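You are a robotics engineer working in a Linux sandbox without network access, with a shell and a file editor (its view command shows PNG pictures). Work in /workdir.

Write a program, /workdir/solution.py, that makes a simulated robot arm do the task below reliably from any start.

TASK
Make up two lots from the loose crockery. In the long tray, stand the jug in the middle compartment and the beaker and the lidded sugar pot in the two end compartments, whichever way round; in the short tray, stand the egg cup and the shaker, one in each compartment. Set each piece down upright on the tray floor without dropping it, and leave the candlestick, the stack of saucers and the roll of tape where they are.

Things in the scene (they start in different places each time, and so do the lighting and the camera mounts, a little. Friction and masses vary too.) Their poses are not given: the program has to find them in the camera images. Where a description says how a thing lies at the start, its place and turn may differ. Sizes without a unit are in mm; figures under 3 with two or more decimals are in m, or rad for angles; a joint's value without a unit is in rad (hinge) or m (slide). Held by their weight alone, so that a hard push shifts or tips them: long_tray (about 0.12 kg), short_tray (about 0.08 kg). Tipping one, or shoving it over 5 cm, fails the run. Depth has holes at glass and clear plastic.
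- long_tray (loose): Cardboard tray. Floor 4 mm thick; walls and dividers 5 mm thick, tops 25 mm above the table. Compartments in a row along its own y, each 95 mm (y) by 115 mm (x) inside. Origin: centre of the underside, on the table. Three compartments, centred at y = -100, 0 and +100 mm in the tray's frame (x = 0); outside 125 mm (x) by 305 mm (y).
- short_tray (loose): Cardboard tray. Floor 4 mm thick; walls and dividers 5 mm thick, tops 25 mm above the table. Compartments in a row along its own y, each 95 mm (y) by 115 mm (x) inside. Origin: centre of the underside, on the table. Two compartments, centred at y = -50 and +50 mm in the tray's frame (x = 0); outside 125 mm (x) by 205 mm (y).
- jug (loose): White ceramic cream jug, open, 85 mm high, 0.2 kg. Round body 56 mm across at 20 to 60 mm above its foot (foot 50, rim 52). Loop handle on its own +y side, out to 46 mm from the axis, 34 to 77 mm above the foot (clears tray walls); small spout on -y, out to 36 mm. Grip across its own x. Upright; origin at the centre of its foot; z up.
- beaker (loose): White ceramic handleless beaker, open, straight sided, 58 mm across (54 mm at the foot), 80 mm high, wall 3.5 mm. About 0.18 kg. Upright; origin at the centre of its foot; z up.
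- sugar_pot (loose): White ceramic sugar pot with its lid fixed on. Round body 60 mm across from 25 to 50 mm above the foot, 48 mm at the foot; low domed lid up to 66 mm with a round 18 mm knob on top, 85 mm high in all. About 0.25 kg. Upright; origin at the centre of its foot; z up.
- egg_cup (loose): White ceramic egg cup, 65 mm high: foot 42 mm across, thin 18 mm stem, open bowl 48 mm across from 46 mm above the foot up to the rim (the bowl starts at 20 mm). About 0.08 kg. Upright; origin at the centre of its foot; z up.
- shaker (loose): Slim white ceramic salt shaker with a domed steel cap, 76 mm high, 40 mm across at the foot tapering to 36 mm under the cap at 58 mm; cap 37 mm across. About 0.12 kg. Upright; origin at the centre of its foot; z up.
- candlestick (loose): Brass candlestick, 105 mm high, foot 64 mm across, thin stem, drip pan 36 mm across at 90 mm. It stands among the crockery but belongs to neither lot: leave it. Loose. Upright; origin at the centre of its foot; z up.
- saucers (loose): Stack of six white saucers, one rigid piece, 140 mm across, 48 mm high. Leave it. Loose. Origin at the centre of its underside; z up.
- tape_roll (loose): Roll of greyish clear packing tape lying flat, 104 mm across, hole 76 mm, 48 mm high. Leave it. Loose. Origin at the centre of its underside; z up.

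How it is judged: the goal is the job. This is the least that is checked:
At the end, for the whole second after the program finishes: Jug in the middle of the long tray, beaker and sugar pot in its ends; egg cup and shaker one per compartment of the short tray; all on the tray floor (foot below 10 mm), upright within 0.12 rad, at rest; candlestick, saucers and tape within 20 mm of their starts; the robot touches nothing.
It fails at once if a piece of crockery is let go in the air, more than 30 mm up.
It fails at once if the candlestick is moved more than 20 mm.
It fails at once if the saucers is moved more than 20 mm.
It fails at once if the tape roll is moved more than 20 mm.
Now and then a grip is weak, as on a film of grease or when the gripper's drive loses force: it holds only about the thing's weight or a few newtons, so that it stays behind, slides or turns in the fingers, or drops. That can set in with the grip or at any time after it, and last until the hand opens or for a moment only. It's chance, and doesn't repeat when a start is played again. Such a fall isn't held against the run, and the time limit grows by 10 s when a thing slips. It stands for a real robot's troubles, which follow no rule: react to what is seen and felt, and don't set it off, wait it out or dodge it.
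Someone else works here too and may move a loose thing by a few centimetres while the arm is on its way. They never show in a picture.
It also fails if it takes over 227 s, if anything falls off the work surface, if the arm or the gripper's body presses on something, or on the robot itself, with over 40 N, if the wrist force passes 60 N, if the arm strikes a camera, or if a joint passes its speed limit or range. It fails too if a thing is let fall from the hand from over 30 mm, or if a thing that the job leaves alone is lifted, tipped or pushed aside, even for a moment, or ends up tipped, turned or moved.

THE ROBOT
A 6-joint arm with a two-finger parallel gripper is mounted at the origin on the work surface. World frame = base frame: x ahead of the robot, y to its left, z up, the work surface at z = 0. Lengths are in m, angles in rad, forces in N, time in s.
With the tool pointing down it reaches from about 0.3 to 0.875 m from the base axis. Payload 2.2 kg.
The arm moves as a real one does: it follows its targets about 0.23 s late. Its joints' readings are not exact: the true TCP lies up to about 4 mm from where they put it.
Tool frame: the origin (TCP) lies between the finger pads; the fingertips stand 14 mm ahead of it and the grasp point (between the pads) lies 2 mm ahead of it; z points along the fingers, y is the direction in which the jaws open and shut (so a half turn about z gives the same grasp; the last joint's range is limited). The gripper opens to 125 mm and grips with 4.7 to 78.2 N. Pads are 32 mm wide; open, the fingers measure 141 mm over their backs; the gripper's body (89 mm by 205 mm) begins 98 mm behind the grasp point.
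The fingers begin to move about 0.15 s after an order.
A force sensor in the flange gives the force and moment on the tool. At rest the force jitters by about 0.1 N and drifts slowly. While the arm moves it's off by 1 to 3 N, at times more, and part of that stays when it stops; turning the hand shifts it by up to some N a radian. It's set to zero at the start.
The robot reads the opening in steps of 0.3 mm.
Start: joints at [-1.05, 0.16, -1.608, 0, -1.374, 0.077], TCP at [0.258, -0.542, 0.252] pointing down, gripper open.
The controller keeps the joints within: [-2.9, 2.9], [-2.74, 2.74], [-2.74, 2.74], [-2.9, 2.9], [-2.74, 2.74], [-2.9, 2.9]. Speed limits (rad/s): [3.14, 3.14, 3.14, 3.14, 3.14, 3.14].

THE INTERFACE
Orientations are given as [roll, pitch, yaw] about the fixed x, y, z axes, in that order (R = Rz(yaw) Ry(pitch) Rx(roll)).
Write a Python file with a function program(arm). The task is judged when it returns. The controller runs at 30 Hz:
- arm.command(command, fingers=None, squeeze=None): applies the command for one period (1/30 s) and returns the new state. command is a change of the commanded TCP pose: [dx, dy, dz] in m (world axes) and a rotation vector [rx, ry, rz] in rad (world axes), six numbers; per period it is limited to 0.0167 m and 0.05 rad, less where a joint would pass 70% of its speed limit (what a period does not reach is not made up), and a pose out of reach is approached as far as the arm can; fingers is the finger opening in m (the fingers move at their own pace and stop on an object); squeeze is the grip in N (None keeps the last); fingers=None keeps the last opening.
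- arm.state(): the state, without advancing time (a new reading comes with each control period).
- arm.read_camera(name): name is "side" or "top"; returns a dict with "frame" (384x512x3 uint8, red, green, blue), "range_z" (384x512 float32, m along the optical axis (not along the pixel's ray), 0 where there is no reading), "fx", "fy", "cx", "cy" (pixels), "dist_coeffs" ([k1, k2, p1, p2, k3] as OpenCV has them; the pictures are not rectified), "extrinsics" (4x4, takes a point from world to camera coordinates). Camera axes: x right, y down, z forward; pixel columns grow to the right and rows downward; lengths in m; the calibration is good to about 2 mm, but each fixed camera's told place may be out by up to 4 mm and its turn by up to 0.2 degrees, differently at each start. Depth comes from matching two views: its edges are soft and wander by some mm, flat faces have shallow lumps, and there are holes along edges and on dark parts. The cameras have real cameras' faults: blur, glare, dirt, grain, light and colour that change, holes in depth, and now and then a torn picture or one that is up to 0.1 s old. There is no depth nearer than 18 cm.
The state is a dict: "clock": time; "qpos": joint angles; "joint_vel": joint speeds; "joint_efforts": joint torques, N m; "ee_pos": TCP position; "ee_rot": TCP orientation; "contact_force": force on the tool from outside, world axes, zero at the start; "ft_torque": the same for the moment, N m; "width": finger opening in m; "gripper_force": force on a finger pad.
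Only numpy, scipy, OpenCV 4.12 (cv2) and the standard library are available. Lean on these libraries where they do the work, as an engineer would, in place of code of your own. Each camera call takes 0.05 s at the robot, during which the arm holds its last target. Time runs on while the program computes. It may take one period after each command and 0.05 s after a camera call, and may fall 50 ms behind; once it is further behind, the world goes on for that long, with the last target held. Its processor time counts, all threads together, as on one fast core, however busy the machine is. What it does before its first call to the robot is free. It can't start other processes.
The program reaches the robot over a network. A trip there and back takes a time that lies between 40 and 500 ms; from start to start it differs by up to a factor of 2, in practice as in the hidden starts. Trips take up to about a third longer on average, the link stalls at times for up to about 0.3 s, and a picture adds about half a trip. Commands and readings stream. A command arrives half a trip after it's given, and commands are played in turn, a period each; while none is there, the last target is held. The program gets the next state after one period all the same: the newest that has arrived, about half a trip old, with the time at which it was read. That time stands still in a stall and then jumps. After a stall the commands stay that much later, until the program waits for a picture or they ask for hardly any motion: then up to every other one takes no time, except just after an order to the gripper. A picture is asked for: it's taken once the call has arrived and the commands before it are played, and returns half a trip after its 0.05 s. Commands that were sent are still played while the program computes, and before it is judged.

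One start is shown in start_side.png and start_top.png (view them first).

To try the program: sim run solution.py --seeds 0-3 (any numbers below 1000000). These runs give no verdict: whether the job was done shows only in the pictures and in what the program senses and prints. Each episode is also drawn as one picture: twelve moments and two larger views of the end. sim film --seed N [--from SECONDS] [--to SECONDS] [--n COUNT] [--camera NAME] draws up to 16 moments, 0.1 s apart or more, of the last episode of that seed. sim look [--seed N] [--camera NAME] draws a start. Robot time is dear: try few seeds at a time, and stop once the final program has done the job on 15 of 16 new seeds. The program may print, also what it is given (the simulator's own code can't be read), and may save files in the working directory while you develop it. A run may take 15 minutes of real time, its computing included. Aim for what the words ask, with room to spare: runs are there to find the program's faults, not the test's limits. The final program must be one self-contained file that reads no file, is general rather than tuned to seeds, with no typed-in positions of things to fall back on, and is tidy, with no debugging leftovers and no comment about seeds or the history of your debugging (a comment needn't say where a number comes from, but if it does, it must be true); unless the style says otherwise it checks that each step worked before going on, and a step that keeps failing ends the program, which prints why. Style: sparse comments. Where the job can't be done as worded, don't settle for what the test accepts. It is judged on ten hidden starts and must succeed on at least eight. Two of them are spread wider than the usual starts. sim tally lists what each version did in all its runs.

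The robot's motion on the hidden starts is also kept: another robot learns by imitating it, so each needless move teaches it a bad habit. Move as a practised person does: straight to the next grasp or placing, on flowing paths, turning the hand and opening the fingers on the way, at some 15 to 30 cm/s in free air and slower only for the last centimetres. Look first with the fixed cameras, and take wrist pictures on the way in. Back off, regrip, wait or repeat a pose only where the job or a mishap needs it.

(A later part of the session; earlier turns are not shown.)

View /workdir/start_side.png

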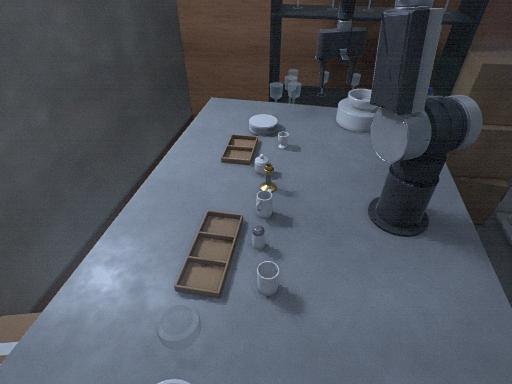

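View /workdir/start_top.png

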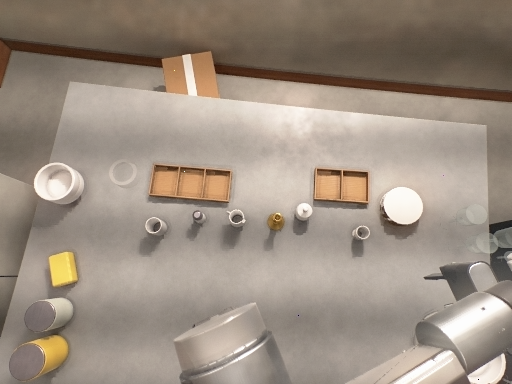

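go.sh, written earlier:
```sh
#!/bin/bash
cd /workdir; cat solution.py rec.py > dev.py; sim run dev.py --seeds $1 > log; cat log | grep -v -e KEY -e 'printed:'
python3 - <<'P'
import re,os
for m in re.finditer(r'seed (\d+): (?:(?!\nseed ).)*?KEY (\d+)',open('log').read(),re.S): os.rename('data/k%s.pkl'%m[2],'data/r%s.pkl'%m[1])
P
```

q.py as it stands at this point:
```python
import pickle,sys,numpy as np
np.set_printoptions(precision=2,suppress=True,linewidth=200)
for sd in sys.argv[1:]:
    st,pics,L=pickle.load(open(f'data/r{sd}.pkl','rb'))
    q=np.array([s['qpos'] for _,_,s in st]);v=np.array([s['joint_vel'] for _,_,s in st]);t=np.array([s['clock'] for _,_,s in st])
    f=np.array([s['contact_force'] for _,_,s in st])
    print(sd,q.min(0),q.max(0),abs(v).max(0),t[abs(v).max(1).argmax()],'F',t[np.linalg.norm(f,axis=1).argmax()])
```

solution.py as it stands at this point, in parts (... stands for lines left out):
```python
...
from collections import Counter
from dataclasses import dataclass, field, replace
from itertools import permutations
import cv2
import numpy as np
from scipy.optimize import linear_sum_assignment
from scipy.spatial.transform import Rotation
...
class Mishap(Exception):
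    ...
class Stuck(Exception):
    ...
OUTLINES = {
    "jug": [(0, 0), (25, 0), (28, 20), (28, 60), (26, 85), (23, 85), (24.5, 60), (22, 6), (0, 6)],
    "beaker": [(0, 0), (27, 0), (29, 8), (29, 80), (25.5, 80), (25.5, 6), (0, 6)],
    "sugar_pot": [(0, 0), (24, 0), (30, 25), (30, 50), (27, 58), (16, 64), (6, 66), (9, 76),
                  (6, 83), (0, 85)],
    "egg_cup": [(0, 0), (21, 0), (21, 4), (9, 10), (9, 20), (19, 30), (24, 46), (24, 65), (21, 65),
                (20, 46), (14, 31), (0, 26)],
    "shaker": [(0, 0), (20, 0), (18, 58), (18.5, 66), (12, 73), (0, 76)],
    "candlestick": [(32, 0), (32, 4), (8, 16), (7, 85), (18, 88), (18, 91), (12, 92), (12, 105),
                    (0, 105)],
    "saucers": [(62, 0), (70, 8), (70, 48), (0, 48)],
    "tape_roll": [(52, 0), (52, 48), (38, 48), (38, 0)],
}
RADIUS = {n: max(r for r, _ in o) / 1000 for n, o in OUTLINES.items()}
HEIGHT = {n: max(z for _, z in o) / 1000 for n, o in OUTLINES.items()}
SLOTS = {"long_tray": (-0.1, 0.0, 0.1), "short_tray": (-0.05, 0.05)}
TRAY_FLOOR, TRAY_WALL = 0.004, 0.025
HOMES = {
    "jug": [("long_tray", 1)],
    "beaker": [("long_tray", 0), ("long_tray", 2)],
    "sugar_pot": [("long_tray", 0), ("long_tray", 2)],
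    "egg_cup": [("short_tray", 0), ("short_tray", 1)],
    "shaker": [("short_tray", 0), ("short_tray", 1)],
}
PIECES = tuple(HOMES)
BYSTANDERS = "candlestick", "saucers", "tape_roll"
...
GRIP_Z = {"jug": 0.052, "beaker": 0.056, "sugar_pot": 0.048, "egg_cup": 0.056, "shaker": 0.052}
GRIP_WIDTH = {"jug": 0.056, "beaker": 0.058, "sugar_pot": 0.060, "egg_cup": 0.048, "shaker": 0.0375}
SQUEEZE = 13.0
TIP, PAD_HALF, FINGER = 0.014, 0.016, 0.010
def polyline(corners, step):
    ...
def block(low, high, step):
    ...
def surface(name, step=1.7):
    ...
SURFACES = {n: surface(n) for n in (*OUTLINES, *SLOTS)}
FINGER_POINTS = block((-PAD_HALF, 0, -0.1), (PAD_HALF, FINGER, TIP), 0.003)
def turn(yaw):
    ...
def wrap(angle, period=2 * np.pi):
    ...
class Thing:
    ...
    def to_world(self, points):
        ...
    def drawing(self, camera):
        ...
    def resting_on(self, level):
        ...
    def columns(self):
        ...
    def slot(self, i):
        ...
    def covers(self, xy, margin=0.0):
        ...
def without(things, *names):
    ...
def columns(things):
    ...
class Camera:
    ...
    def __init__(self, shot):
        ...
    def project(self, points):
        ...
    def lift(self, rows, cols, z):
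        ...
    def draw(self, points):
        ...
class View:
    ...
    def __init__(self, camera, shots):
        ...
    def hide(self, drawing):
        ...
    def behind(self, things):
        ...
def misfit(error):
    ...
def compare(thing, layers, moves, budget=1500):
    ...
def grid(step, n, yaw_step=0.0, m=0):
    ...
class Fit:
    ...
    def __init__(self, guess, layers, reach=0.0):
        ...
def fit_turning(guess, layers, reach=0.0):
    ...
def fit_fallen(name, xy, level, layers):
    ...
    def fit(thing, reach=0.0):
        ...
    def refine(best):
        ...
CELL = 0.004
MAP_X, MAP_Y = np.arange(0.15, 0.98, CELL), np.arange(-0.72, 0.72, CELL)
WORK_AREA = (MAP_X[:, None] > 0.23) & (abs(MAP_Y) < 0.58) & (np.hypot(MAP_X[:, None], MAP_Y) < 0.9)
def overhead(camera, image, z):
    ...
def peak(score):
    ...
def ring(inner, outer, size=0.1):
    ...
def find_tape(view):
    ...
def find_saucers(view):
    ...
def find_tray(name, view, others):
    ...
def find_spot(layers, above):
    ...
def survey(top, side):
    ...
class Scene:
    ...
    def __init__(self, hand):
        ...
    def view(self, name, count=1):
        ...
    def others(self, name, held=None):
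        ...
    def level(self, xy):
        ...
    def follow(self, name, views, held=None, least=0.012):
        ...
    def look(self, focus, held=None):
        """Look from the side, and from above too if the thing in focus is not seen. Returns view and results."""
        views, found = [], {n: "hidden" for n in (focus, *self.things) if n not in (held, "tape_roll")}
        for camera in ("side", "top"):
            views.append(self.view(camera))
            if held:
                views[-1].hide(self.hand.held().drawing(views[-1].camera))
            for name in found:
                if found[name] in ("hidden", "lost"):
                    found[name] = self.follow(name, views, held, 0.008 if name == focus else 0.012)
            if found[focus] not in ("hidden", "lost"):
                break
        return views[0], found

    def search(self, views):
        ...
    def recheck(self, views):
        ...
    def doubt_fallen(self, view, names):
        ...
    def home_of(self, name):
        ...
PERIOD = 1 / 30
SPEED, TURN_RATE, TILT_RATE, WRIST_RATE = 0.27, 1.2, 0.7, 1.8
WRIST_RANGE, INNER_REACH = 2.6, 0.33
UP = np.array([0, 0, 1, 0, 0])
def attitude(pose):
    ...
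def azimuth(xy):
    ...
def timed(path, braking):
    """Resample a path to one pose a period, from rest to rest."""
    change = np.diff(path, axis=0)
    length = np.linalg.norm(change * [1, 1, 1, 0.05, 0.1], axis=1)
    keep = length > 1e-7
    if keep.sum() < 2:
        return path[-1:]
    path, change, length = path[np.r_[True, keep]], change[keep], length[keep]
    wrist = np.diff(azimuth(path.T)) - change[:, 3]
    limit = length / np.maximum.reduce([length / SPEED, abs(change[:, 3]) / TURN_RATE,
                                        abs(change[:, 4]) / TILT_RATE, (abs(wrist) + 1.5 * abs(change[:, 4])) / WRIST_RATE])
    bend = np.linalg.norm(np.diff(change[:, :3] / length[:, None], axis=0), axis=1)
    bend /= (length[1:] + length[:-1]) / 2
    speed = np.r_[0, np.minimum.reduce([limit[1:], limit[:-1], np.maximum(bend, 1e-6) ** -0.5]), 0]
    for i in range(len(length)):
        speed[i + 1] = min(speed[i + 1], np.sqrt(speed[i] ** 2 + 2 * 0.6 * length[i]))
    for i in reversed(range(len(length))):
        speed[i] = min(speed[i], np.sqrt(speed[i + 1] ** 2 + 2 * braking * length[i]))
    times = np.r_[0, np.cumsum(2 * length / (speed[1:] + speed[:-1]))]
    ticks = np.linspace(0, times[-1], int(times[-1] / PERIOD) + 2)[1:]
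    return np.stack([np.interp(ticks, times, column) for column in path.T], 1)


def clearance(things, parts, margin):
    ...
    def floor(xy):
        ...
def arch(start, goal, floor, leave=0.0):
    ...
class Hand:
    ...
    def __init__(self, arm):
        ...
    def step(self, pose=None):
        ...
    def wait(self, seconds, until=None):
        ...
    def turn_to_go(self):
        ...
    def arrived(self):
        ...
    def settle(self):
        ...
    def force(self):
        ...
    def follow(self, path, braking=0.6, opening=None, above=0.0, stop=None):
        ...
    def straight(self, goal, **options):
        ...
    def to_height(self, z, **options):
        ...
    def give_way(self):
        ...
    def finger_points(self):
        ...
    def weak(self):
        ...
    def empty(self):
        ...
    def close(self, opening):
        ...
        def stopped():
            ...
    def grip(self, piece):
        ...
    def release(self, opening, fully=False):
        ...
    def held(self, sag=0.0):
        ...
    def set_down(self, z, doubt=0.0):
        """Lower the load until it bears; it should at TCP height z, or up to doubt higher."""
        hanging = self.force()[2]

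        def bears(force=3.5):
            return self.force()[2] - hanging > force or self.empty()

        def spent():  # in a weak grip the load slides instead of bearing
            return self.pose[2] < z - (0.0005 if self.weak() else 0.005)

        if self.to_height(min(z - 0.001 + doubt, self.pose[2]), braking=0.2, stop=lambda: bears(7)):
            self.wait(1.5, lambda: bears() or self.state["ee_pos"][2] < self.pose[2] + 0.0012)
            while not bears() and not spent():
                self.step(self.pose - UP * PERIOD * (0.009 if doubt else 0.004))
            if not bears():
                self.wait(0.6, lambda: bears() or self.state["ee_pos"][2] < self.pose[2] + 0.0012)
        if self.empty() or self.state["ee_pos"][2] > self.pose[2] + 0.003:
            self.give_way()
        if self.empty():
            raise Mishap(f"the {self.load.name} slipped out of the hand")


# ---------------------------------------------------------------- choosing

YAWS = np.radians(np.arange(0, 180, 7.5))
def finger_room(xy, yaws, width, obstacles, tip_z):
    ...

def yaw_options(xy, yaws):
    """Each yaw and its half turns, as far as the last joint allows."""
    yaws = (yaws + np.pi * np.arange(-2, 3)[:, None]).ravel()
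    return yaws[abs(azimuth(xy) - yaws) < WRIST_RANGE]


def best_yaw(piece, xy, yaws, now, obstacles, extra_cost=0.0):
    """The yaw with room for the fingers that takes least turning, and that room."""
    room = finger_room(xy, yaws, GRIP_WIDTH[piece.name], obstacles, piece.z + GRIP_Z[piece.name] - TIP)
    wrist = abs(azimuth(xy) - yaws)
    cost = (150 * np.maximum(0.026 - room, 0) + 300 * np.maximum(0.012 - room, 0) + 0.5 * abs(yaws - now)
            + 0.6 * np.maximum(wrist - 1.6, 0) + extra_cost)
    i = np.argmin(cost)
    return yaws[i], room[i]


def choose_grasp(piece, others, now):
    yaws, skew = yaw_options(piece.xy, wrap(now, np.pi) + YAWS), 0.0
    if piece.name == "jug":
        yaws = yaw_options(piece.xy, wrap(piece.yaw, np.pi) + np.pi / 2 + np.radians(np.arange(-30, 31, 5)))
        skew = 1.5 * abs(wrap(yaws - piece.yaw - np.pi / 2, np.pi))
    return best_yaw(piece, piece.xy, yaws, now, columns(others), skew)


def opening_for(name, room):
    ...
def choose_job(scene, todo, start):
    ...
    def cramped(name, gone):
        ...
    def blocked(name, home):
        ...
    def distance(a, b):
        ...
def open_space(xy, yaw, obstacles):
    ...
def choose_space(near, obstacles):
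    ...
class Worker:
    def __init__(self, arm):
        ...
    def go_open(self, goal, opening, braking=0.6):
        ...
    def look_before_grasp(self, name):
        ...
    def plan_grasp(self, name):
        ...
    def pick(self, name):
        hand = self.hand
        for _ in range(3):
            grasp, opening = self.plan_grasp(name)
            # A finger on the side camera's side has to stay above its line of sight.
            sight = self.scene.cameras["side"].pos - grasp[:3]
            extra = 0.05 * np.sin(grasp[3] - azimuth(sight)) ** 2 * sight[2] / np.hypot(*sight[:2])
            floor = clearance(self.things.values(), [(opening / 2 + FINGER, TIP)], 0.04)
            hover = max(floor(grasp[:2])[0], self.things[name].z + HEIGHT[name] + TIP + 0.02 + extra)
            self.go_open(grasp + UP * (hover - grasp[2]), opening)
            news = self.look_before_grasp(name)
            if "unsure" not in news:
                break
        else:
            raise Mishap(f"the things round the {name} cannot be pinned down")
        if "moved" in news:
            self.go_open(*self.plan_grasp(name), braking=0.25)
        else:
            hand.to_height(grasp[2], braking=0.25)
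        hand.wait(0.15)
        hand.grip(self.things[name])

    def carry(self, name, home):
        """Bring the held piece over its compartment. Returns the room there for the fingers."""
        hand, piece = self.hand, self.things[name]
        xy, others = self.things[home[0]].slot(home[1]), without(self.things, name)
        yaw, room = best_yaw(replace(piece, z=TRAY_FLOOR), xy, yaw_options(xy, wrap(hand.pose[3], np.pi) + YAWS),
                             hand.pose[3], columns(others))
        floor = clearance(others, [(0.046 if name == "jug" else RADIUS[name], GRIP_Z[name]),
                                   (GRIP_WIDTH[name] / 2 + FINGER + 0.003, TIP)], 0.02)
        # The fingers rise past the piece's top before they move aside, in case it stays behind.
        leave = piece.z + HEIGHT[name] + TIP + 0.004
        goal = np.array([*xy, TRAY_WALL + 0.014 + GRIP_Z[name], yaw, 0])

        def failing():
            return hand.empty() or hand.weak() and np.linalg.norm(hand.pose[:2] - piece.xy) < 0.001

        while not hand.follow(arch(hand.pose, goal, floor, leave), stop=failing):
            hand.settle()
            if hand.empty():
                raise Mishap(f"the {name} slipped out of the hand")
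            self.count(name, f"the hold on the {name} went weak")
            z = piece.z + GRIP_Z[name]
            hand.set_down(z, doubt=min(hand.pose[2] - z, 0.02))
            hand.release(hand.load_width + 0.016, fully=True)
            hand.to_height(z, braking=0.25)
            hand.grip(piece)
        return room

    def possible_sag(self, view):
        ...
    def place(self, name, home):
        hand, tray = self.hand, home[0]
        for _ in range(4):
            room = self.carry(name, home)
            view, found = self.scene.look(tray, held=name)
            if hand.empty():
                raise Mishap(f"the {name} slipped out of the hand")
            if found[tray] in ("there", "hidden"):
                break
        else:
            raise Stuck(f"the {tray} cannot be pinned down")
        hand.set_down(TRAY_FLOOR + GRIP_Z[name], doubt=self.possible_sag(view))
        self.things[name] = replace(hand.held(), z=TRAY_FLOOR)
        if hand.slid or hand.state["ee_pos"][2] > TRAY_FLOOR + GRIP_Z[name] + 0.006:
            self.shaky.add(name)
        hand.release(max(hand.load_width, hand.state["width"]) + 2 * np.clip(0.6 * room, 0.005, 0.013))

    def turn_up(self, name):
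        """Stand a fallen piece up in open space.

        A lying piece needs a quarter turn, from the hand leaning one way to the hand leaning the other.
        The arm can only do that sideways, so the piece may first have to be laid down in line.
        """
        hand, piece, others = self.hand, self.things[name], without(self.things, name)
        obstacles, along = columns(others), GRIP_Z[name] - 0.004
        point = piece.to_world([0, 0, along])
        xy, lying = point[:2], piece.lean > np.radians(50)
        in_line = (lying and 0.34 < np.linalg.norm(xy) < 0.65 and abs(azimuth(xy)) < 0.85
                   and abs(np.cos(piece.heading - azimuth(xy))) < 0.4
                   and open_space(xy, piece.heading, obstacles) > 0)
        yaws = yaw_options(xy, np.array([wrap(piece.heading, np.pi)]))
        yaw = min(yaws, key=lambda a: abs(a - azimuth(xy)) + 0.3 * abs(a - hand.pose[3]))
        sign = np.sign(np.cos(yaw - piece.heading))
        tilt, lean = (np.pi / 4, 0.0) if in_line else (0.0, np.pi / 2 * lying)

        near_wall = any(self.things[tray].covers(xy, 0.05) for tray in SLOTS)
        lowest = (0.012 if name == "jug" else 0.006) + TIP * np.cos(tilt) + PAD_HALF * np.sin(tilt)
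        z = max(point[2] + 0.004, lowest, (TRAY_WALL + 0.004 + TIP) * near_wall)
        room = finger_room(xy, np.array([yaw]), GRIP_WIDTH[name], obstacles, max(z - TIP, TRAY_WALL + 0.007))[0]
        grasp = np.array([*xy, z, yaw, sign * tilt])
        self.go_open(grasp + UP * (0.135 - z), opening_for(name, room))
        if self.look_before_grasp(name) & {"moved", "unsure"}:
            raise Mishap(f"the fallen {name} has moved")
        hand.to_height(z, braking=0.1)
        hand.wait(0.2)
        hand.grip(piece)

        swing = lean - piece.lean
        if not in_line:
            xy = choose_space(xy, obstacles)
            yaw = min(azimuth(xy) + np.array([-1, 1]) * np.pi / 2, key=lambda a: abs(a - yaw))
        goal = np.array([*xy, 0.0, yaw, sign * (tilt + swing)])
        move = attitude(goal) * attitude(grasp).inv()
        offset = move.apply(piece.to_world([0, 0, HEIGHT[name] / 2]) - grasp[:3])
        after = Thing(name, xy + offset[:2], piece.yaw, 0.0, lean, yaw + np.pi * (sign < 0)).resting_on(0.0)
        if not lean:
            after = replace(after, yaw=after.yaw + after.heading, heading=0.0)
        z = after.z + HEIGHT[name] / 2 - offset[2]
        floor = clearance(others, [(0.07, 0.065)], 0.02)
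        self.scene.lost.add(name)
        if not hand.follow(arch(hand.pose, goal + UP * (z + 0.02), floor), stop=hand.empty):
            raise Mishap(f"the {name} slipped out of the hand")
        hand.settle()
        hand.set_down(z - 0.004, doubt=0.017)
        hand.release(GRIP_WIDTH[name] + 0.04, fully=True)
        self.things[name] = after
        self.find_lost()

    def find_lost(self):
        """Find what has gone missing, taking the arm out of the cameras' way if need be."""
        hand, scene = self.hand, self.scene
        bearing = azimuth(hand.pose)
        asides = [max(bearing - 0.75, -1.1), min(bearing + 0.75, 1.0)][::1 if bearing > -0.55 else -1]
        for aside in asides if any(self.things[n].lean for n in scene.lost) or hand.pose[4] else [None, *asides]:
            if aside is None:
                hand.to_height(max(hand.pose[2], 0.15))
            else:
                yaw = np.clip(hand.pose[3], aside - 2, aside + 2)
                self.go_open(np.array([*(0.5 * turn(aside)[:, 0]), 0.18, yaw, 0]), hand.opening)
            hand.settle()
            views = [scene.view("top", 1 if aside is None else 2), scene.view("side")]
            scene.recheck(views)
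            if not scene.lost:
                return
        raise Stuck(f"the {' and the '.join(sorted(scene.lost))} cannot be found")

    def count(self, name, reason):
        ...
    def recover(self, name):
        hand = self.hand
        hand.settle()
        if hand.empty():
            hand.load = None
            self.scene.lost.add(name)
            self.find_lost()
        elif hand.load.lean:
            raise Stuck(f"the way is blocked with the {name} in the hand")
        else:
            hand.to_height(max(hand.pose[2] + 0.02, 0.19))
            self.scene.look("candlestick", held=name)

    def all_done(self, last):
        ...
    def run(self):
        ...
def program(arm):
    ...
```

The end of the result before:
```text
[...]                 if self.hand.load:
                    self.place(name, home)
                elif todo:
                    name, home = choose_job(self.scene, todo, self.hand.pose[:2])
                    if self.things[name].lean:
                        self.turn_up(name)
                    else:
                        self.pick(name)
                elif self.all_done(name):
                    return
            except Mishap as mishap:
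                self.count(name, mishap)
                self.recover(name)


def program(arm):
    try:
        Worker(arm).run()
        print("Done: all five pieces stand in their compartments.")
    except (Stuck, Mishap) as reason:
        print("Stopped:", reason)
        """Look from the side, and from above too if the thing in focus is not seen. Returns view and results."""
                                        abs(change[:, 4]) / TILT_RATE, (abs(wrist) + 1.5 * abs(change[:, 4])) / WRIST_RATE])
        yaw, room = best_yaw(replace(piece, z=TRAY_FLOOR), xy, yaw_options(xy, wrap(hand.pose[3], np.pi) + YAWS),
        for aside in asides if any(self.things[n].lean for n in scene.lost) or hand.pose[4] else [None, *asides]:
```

```bash
cd /workdir; python3 - <<'E'
import pickle,numpy as np,re
for sd,t in ((2,13.5),(3,20.8),(8,3.7),(9,22.0),(13,37.8),(16,31.4),(18,4.3),(20,3.9)):
    st,pics,L=pickle.load(open(f'data/r{sd}.pkl','rb'))
    j=np.array(eval(re.search(r"'jug': (\[.*?\])",L[0][1])[1]))
    T=np.array([s['clock'] for _,_,s in st]);P=np.array([s['ee_pos'] for _,_,s in st])
    p=np.array([np.interp(t,T,P[:,k]) for k in range(3)])
    print(sd,'xy %.3f 3d %.3f z %.3f'%(np.linalg.norm(p[:2]-j),np.linalg.norm(p-[*j,0]),p[2]), 'min3d before %.3f'%np.linalg.norm(P[T<t-.3]-[*j,0],axis=1).min())
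E
python3 - <<'E'
s=open('work.py').read()
def rep(a,b):
    global s
    assert a in s,a
    s=s.replace(a,b)
rep('''        """Look from the side, and from above too if the thing in focus is not seen. Returns view and results."""''','''        """Look from the side, and from above if the focus is not seen. Returns the side view and the news."""''')
rep('''    wrist = np.diff(azimuth(path.T)) - change[:, 3]
''','''    wrist = abs(np.diff(azimuth(path.T)) - change[:, 3]) + 1.5 * abs(change[:, 4])
''')
rep("(abs(wrist) + 1.5 * abs(change[:, 4])) / WRIST_RATE","wrist / WRIST_RATE")
rep('''        yaw, room = best_yaw(replace(piece, z=TRAY_FLOOR), xy, yaw_options(xy, wrap(hand.pose[3], np.pi) + YAWS),
                             hand.pose[3], columns(others))
''','''        yaws = yaw_options(xy, wrap(hand.pose[3], np.pi) + YAWS)
        yaw, room = best_yaw(replace(piece, xy=xy, z=TRAY_FLOOR), yaws, hand.pose[3], columns(others))
''')
rep("def best_yaw(piece, xy, yaws,","def best_yaw(piece, yaws,")
rep('''    room = finger_room(xy, yaws, GRIP_WIDTH[piece.name], obstacles, piece.z + GRIP_Z[piece.name] - TIP)
    wrist = abs(azimuth(xy) - yaws)
''','''    room = finger_room(piece.xy, yaws, GRIP_WIDTH[piece.name], obstacles, piece.z + GRIP_Z[piece.name] - TIP)
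    wrist = abs(azimuth(piece.xy) - yaws)
''')
rep("best_yaw(piece, piece.xy, yaws","best_yaw(piece, yaws")
rep("def find_lost(self):","def find_lost(self, step_aside=False):")
rep('''        for aside in asides if any(self.things[n].lean for n in scene.lost) or hand.pose[4] else [None, *asides]:
''','''        for aside in asides if step_aside else [None, *asides]:
''')
rep('''        self.things[name] = after
        self.find_lost()
''','''        self.things[name] = after
        self.find_lost(step_aside=True)
''')
rep('''            self.scene.lost.add(name)
            self.find_lost()
''','''            self.scene.lost.add(name)
            self.find_lost(step_aside=self.mishaps[name] > 2 or bool(hand.pose[4] or self.things[name].lean))
''')
rep('''"""Lower the load until it bears; it should at TCP height z, or up to doubt higher."""''','''"""Lower the load to TCP height z, where it should bear, or up to doubt higher. True if felt to."""''')
rep('''        if self.empty() or self.state["ee_pos"][2] > self.pose[2] + 0.003:''','''        felt = bears()
        if self.empty() or self.state["ee_pos"][2] > self.pose[2] + 0.003:''')
rep('''slipped out of the hand")


# ---------------------------------------------------------------- choosing''','''slipped out of the hand")
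        return felt


# ---------------------------------------------------------------- choosing''')
rep("        hand.set_down(TRAY_FLOOR + GRIP_Z[name], doubt=self.poss","        felt = hand.set_down(TRAY_FLOOR + GRIP_Z[name], doubt=self.poss")
rep('if hand.slid or hand.state["ee_pos"][2] > TRAY','if hand.slid or not felt or hand.state["ee_pos"][2] > TRAY')
rep("The arm can only do that sideways, so","That is done sideways, where the arm has room, so")
open('work.py','w').write(s)
E
grep -v '^ *log(' work.py > solution.py; awk 'length>112' solution.py; python3 -m pyflakes solution.py 2>&1 | head; grep -n 'log(\|DBG' solution.py; python3 -c "import solution"
```

```text
2 xy 0.117 3d 0.211 z 0.176 min3d before 0.252
3 xy 0.288 3d 0.323 z 0.147 min3d before 0.390
8 xy 0.080 3d 0.213 z 0.197 min3d before 0.267
9 xy 0.197 3d 0.217 z 0.090 min3d before 0.222
13 xy 0.208 3d 0.290 z 0.202 min3d before 0.355
16 xy 0.269 3d 0.297 z 0.126 min3d before 0.310
18 xy 0.123 3d 0.223 z 0.186 min3d before 0.282
20 xy 0.214 3d 0.296 z 0.204 min3d before 0.375
```

```bash
cd /workdir; sed -i 's/HEIGHT\[name\] + TIP + 0.02 + extra)/HEIGHT[name] + TIP + 0.02 + min(extra, 0.04))/' work.py; grep -v '^ *log(' work.py > solution.py; awk 'length>112' solution.py; sim run solution.py --seeds 100-107 | tee final1.log | grep -v -e drawn -e printed:
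cat > ends.py <<'E'
import cv2,sys,re,numpy as np
P=re.findall(r'seed (\d+) drawn, picture: (\S+)',open(sys.argv[1]).read())
I=[]
for s,p in P:
    im=cv2.imread(p)[675:];im=np.hstack([im[100:300,100:520],im[100:400,680:1080][:300]][0:1]+[]) if 0 else im
    a=cv2.resize(im[110:290,120:500],None,fx=1.6,fy=1.6,interpolation=cv2.INTER_CUBIC);b=im[112:400,700:1020]
    x=np.hstack([a,b]);cv2.putText(x,s,(5,22),0,.8,(0,255,255),2);I.append(x)
if len(I)%2:I.append(I[0]*0)
cv2.imwrite('a.png',np.vstack([np.hstack(I[i:i+2]) for i in range(0,len(I),2)]))
E
python3 ends.py final1.log
```

View /workdir/a.png

```text
seed 100: ran (54.78 s, 1.11 s of it while the program computed)
  peaks (forces smoothed over 0.04 s; joint_speed as a share of its limit): {'wrist_N': 8.03, 'joint_speed': 0.29}
    Mishap: the shaker slipped out of the hand
    Done: all five pieces stand in their compartments.
seed 101: ran (53.15 s, 0.83 s of it while the program computed)
  peaks (forces smoothed over 0.04 s; joint_speed as a share of its limit): {'wrist_N': 7.73, 'joint_speed': 0.24}
    Done: all five pieces stand in their compartments.
seed 102: ran (48.17 s, 0.83 s of it while the program computed)
  peaks (forces smoothed over 0.04 s; joint_speed as a share of its limit): {'wrist_N': 29.6, 'joint_speed': 0.25}; upsets: ['jug was moved 26 mm at 7.9 s']
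    Done: all five pieces stand in their compartments.
seed 103: ran (59.4 s, 1.05 s of it while the program computed)
  peaks (forces smoothed over 0.04 s; joint_speed as a share of its limit): {'wrist_N': 11.54, 'joint_speed': 0.43}; upsets: ['jug was moved 18 mm at 3.4 s']
    Mishap: the hold on the egg_cup went weak
    Mishap: the sugar_pot slipped out of the hand
    Done: all five pieces stand in their compartments.
seed 104: ran (56.35 s, 0.92 s of it while the program computed)
  peaks (forces smoothed over 0.04 s; joint_speed as a share of its limit): {'wrist_N': 7.41, 'joint_speed': 0.24}
    Done: all five pieces stand in their compartments.
seed 105: ran (52.27 s, 0.97 s of it while the program computed)
  peaks (forces smoothed over 0.04 s; joint_speed as a share of its limit): {'wrist_N': 8.05, 'joint_speed': 0.37}; upsets: ['jug was moved 29 mm at 8.1 s']
    Done: all five pieces stand in their compartments.
seed 106: ran (51.12 s, 0.91 s of it while the program computed)
  peaks (forces smoothed over 0.04 s; joint_speed as a share of its limit): {'wrist_N': 7.66, 'joint_speed': 0.23}
    Mishap: the hold on the jug went weak
    Done: all five pieces stand in their compartments.
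seed 107: ran (54.83 s, 0.79 s of it while the program computed)
  peaks (forces smoothed over 0.04 s; joint_speed as a share of its limit): {'wrist_N': 7.2, 'joint_speed': 0.25}
    Done: all five pieces stand in their compartments.
8 run
```

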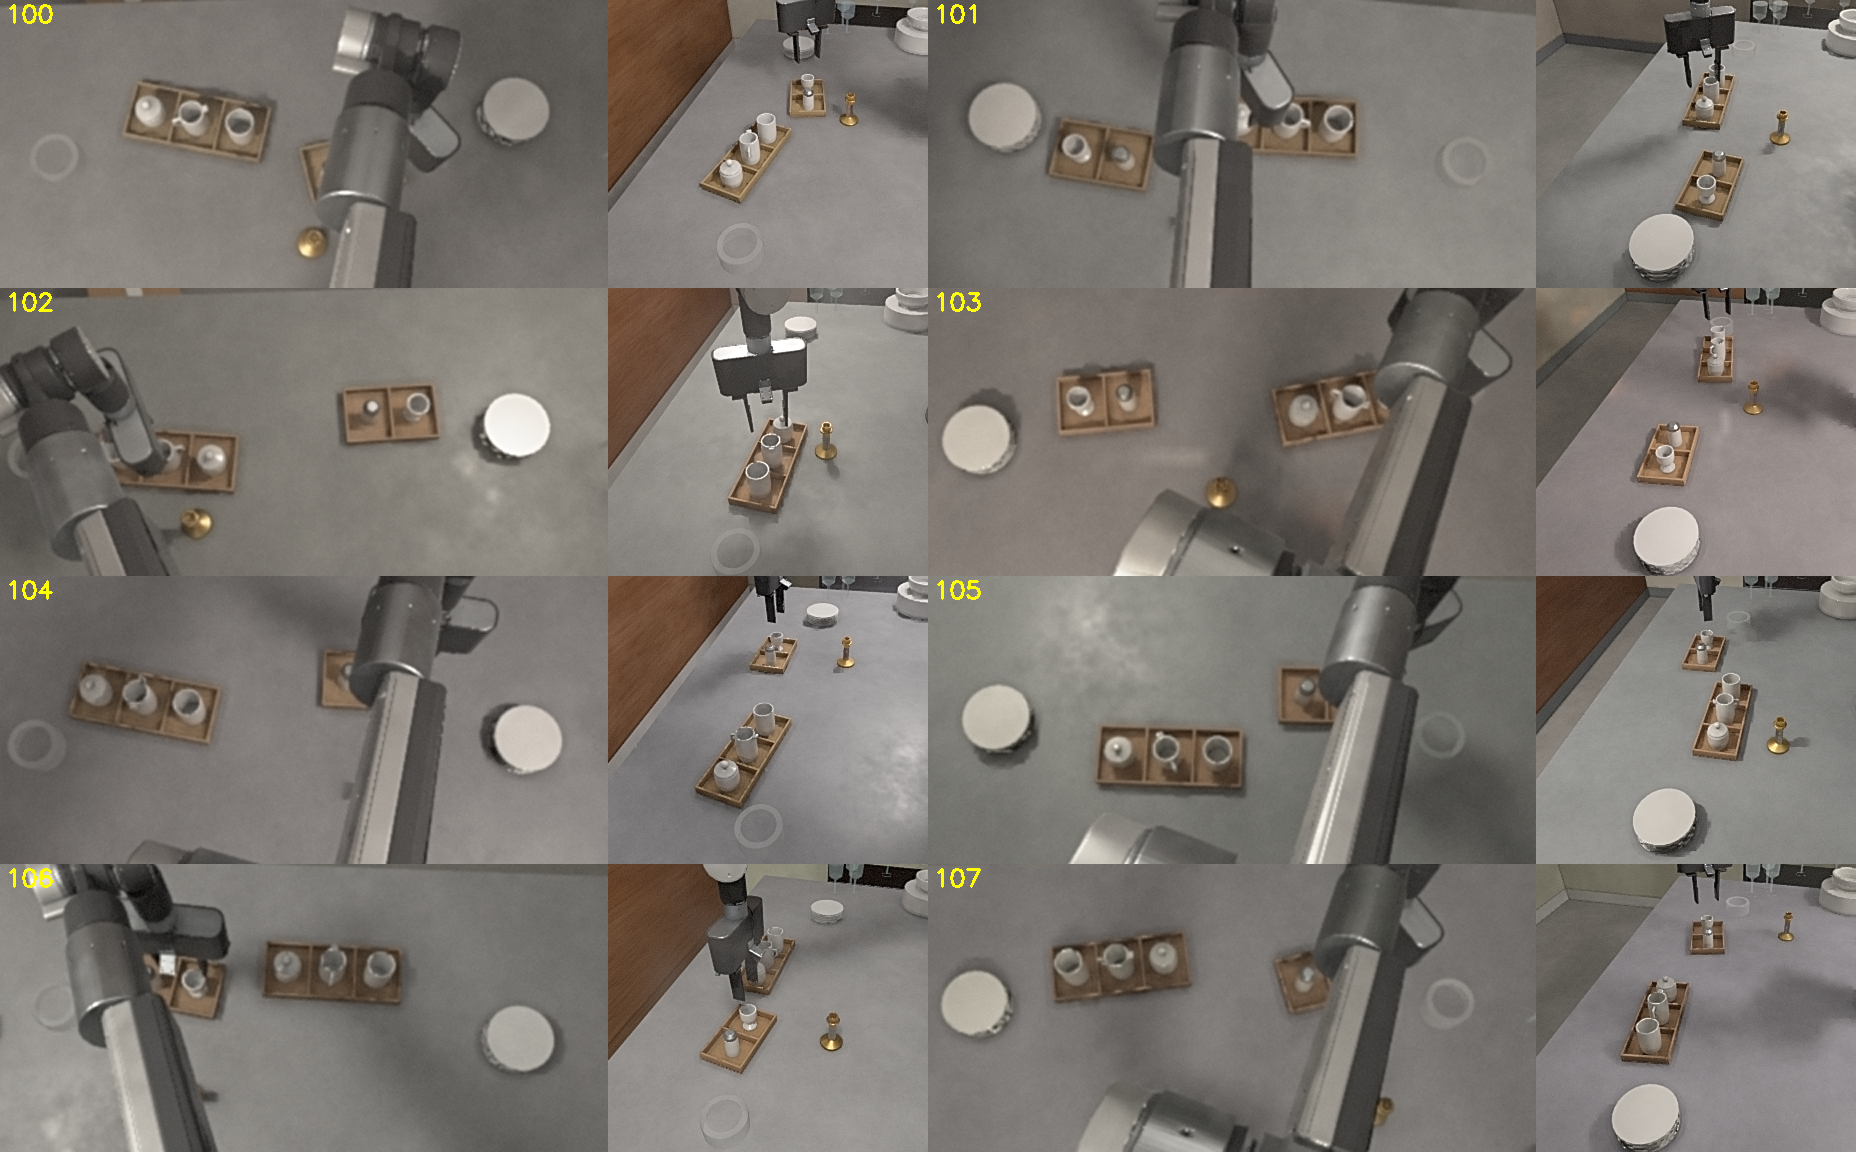

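```bash
cd /workdir; cp $(grep 'seed 102 drawn' final1.log | awk '{print $NF}') b.png; sim run solution.py --seeds 108-115 | tee final2.log | grep -v -e drawn -e printed:; python3 ends.py final2.log
```

View /workdir/a.png

View /workdir/b.png

```text
seed 108: ran (50.57 s, 0.86 s of it while the program computed)
  peaks (forces smoothed over 0.04 s; joint_speed as a share of its limit): {'wrist_N': 11.75, 'joint_speed': 0.23}; upsets: ['jug was moved 27 mm at 3.5 s']
    Mishap: the hold on the shaker went weak
    Done: all five pieces stand in their compartments.
seed 109: ran (59.22 s, 0.96 s of it while the program computed)
  peaks (forces smoothed over 0.04 s; joint_speed as a share of its limit): {'wrist_N': 7.23, 'joint_speed': 0.32}
    Done: all five pieces stand in their compartments.
seed 110: ran (53.22 s, 0.87 s of it while the program computed)
  peaks (forces smoothed over 0.04 s; joint_speed as a share of its limit): {'wrist_N': 8.68, 'joint_speed': 0.25}
    Mishap: the hold on the sugar_pot went weak
    Done: all five pieces stand in their compartments.
seed 111: ran (60.27 s, 0.87 s of it while the program computed)
  peaks (forces smoothed over 0.04 s; joint_speed as a share of its limit): {'wrist_N': 17.19, 'joint_speed': 0.23}
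    Mishap: the hold on the beaker went weak
    Done: all five pieces stand in their compartments.
seed 112: ran (57.83 s, 1.02 s of it while the program computed)
  peaks (forces smoothed over 0.04 s; joint_speed as a share of its limit): {'wrist_N': 7.45, 'joint_speed': 0.24}
    Mishap: the hold on the shaker went weak
    Mishap: the shaker slipped out of the hand
    Done: all five pieces stand in their compartments.
seed 113: ran (47.21 s, 0.97 s of it while the program computed)
  peaks (forces smoothed over 0.04 s; joint_speed as a share of its limit): {'wrist_N': 31.14, 'joint_speed': 0.34}
    Done: all five pieces stand in their compartments.
seed 114: ran (47.75 s, 0.84 s of it while the program computed)
  peaks (forces smoothed over 0.04 s; joint_speed as a share of its limit): {'wrist_N': 7.25, 'joint_speed': 0.23}
    Done: all five pieces stand in their compartments.
seed 115: ran (56.04 s, 0.91 s of it while the program computed)
  peaks (forces smoothed over 0.04 s; joint_speed as a share of its limit): {'wrist_N': 7.98, 'joint_speed': 0.34}
    Done: all five pieces stand in their compartments.
8 run
```

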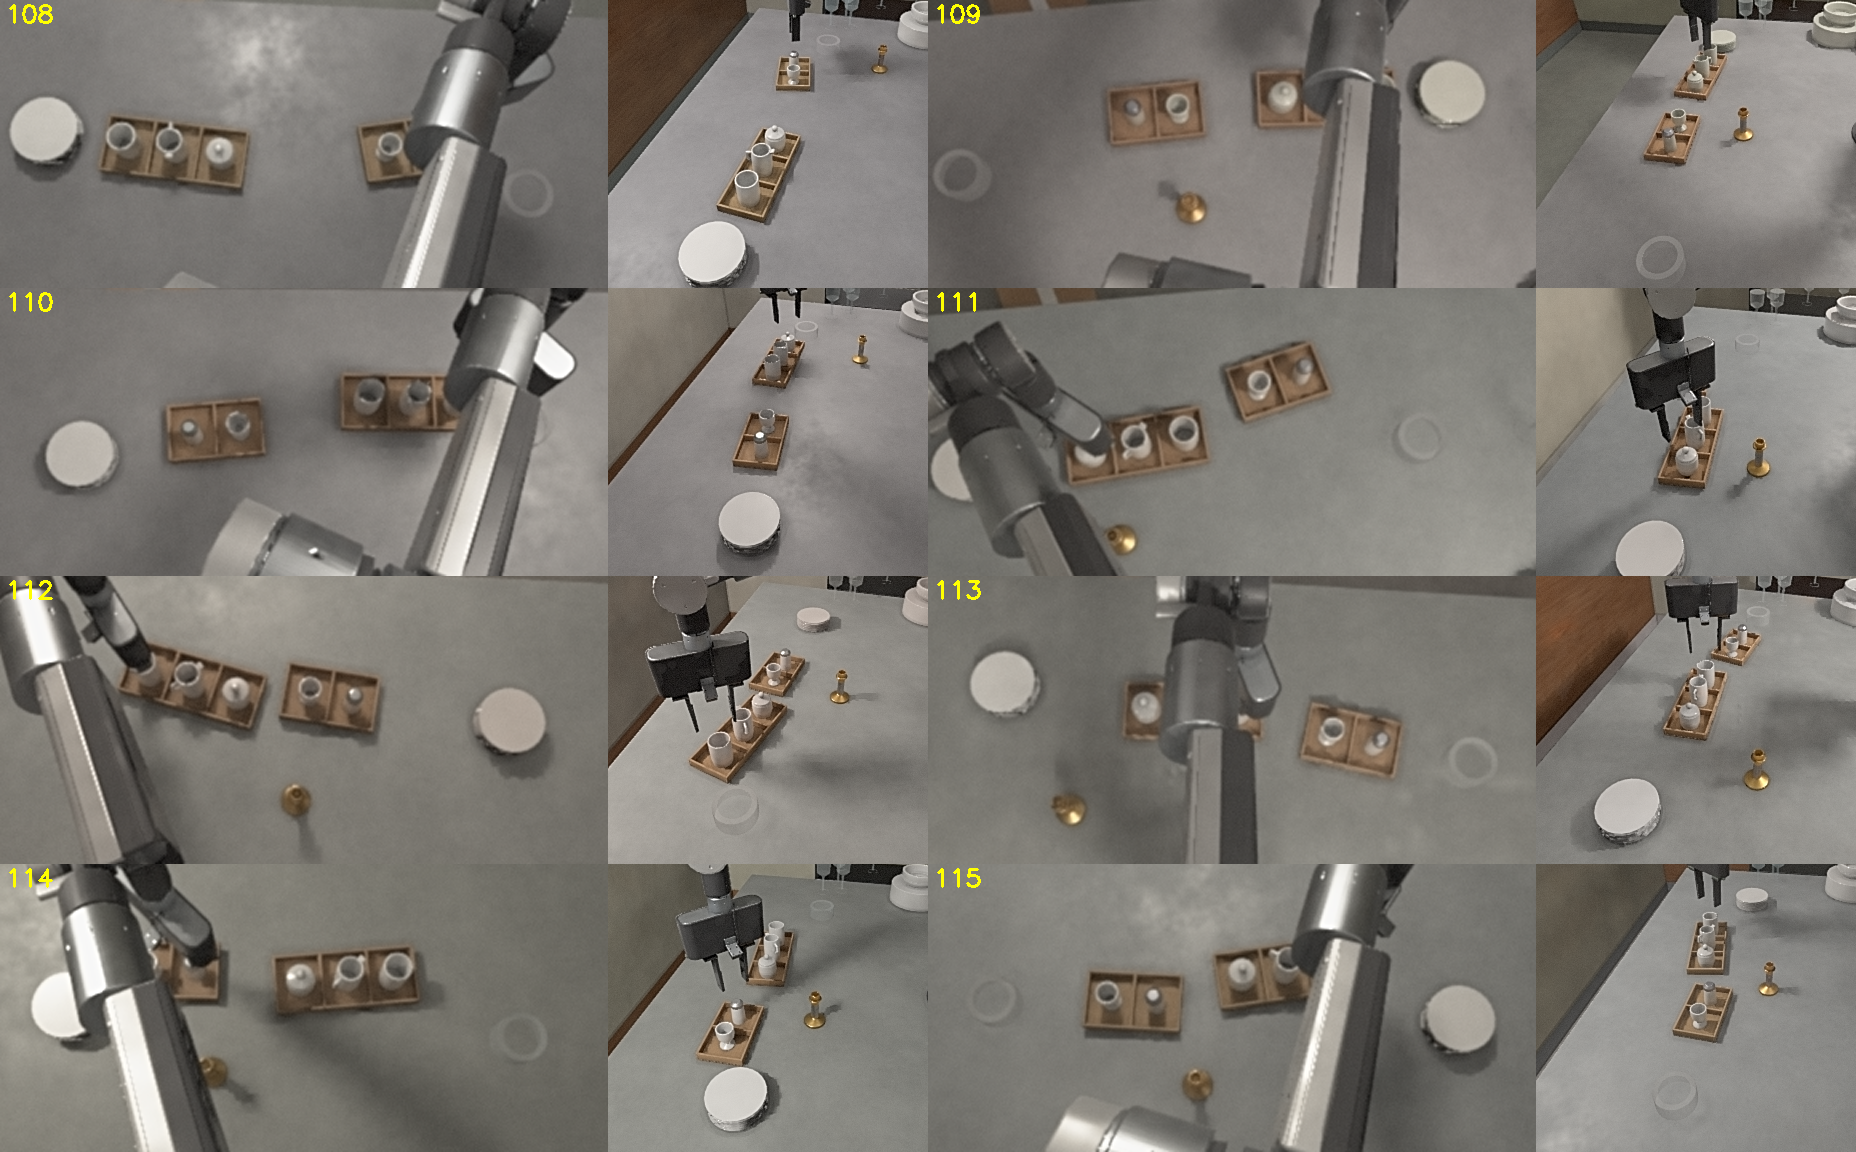

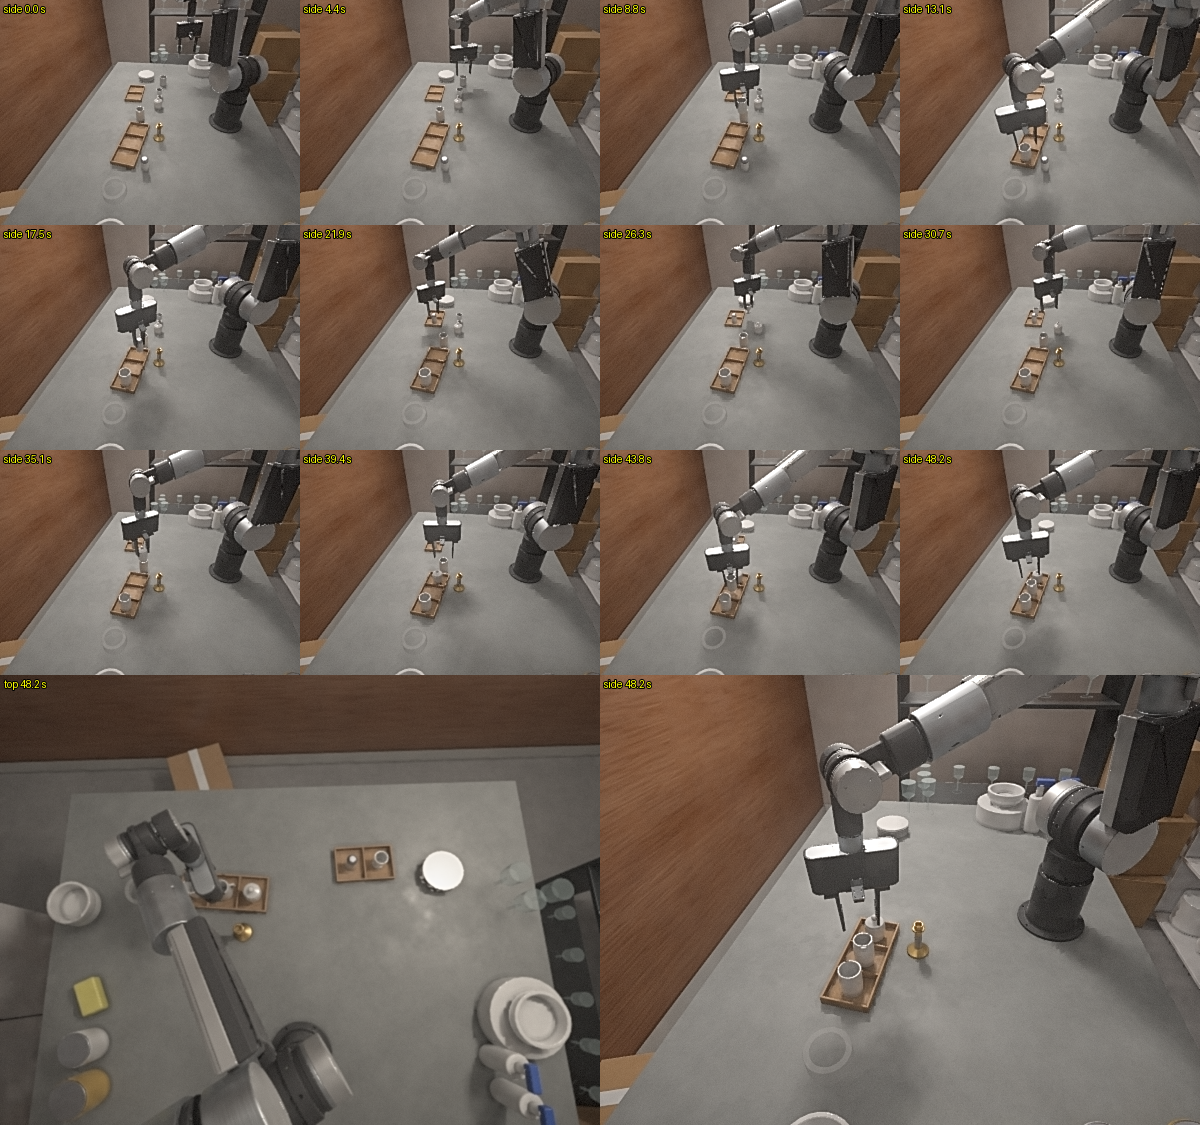

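```bash
cd /workdir; sim tally | tail -8; grep -n -i -e 'seed' -e 'open(' -e 'log(' -e pickle solution.py; grep -n '#' solution.py | grep -v -e '-----'; wc -l solution.py; mkdir -p dev && mv t[0-9]*.py tr.py u.py q.py perc.py probe.* grab.py rec.py topple.py show.py ends.py work.py dev.py go.sh cfg.json res.pkl log final*.log [abc].png data dev/; ls
```

```text
version 5, dev.py: 6 runs, on seeds 2-7; peak wrist force 15 N, highest fall 0 mm, largest shift of a thing to be left alone 0 mm
version 6, dev.py: 4 runs, on seeds 8-11; peak wrist force 18 N, highest fall 0 mm, largest shift of a thing to be left alone 0 mm
version 7, dev.py: 1 runs, on seeds 12; peak wrist force 24 N, highest fall 5 mm, largest shift of a thing to be left alone 0 mm
version 8, dev.py: 2 runs, on seeds 13-14; peak wrist force 29 N, highest fall 4 mm, largest shift of a thing to be left alone 0 mm
version 9, dev.py: 1 runs, on seeds 13; peak wrist force 14 N, highest fall 4 mm, largest shift of a thing to be left alone 0 mm
version 10, dev.py: 6 runs, on seeds 15-20; peak wrist force 31 N, highest fall 0 mm, largest shift of a thing to be left alone 0 mm
version 11, dev.py: 2 runs, on seeds 15,17; peak wrist force 8 N, highest fall 0 mm, largest shift of a thing to be left alone 0 mm
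version 12, solution.py as it stands: 16 runs, on seeds 100-115; peak wrist force 31 N, highest fall 0 mm, largest shift of a thing to be left alone 0 mm
877:    def go_open(self, goal, opening, braking=0.6):
909:            self.go_open(grasp + UP * (hover - grasp[2]), opening)
916:            self.go_open(*self.plan_grasp(name), braking=0.25)
1002:        self.go_open(grasp + UP * (0.135 - z), opening_for(name, room))
1040:                self.go_open(np.array([*(0.5 * turn(aside)[:, 0]), 0.18, yaw, 0]), hand.opening)
24:# Outlines as (radius, height) in mm.
52:# Each piece is held above its centre of mass, with the fingertips clear of the tray walls.
141:        if self.name == "jug":  # handle and spout are easily confused, so allow for a handle either side
419:    # Each camera's told place is a little out, so they meet in the middle.
547:# A pose is (x, y, z, yaw, tilt): the hand points down, then leans about the jaws' axis towards the yaw.
611:        # Something tall stands near one end, so go straight for longer there.
664:        cue = min(np.argmax(poses[:, 2] >= above) + 4, len(poses) - 1)  # the arm lags more than the fingers
671:            # Turning the hand shifts the force sensor's zero.
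748:        def spent():  # in a weak grip the load slides instead of bearing
838:        # Standing a fallen piece up takes space, so it is left until the table is emptier.
904:            # A finger on the side camera's side has to stay above its line of sight.
930:        # The fingers rise past the piece's top before they move aside, in case it stays behind.
1102 solution.py
dev
pics
solution.py
start_side.png
start_top.png
```

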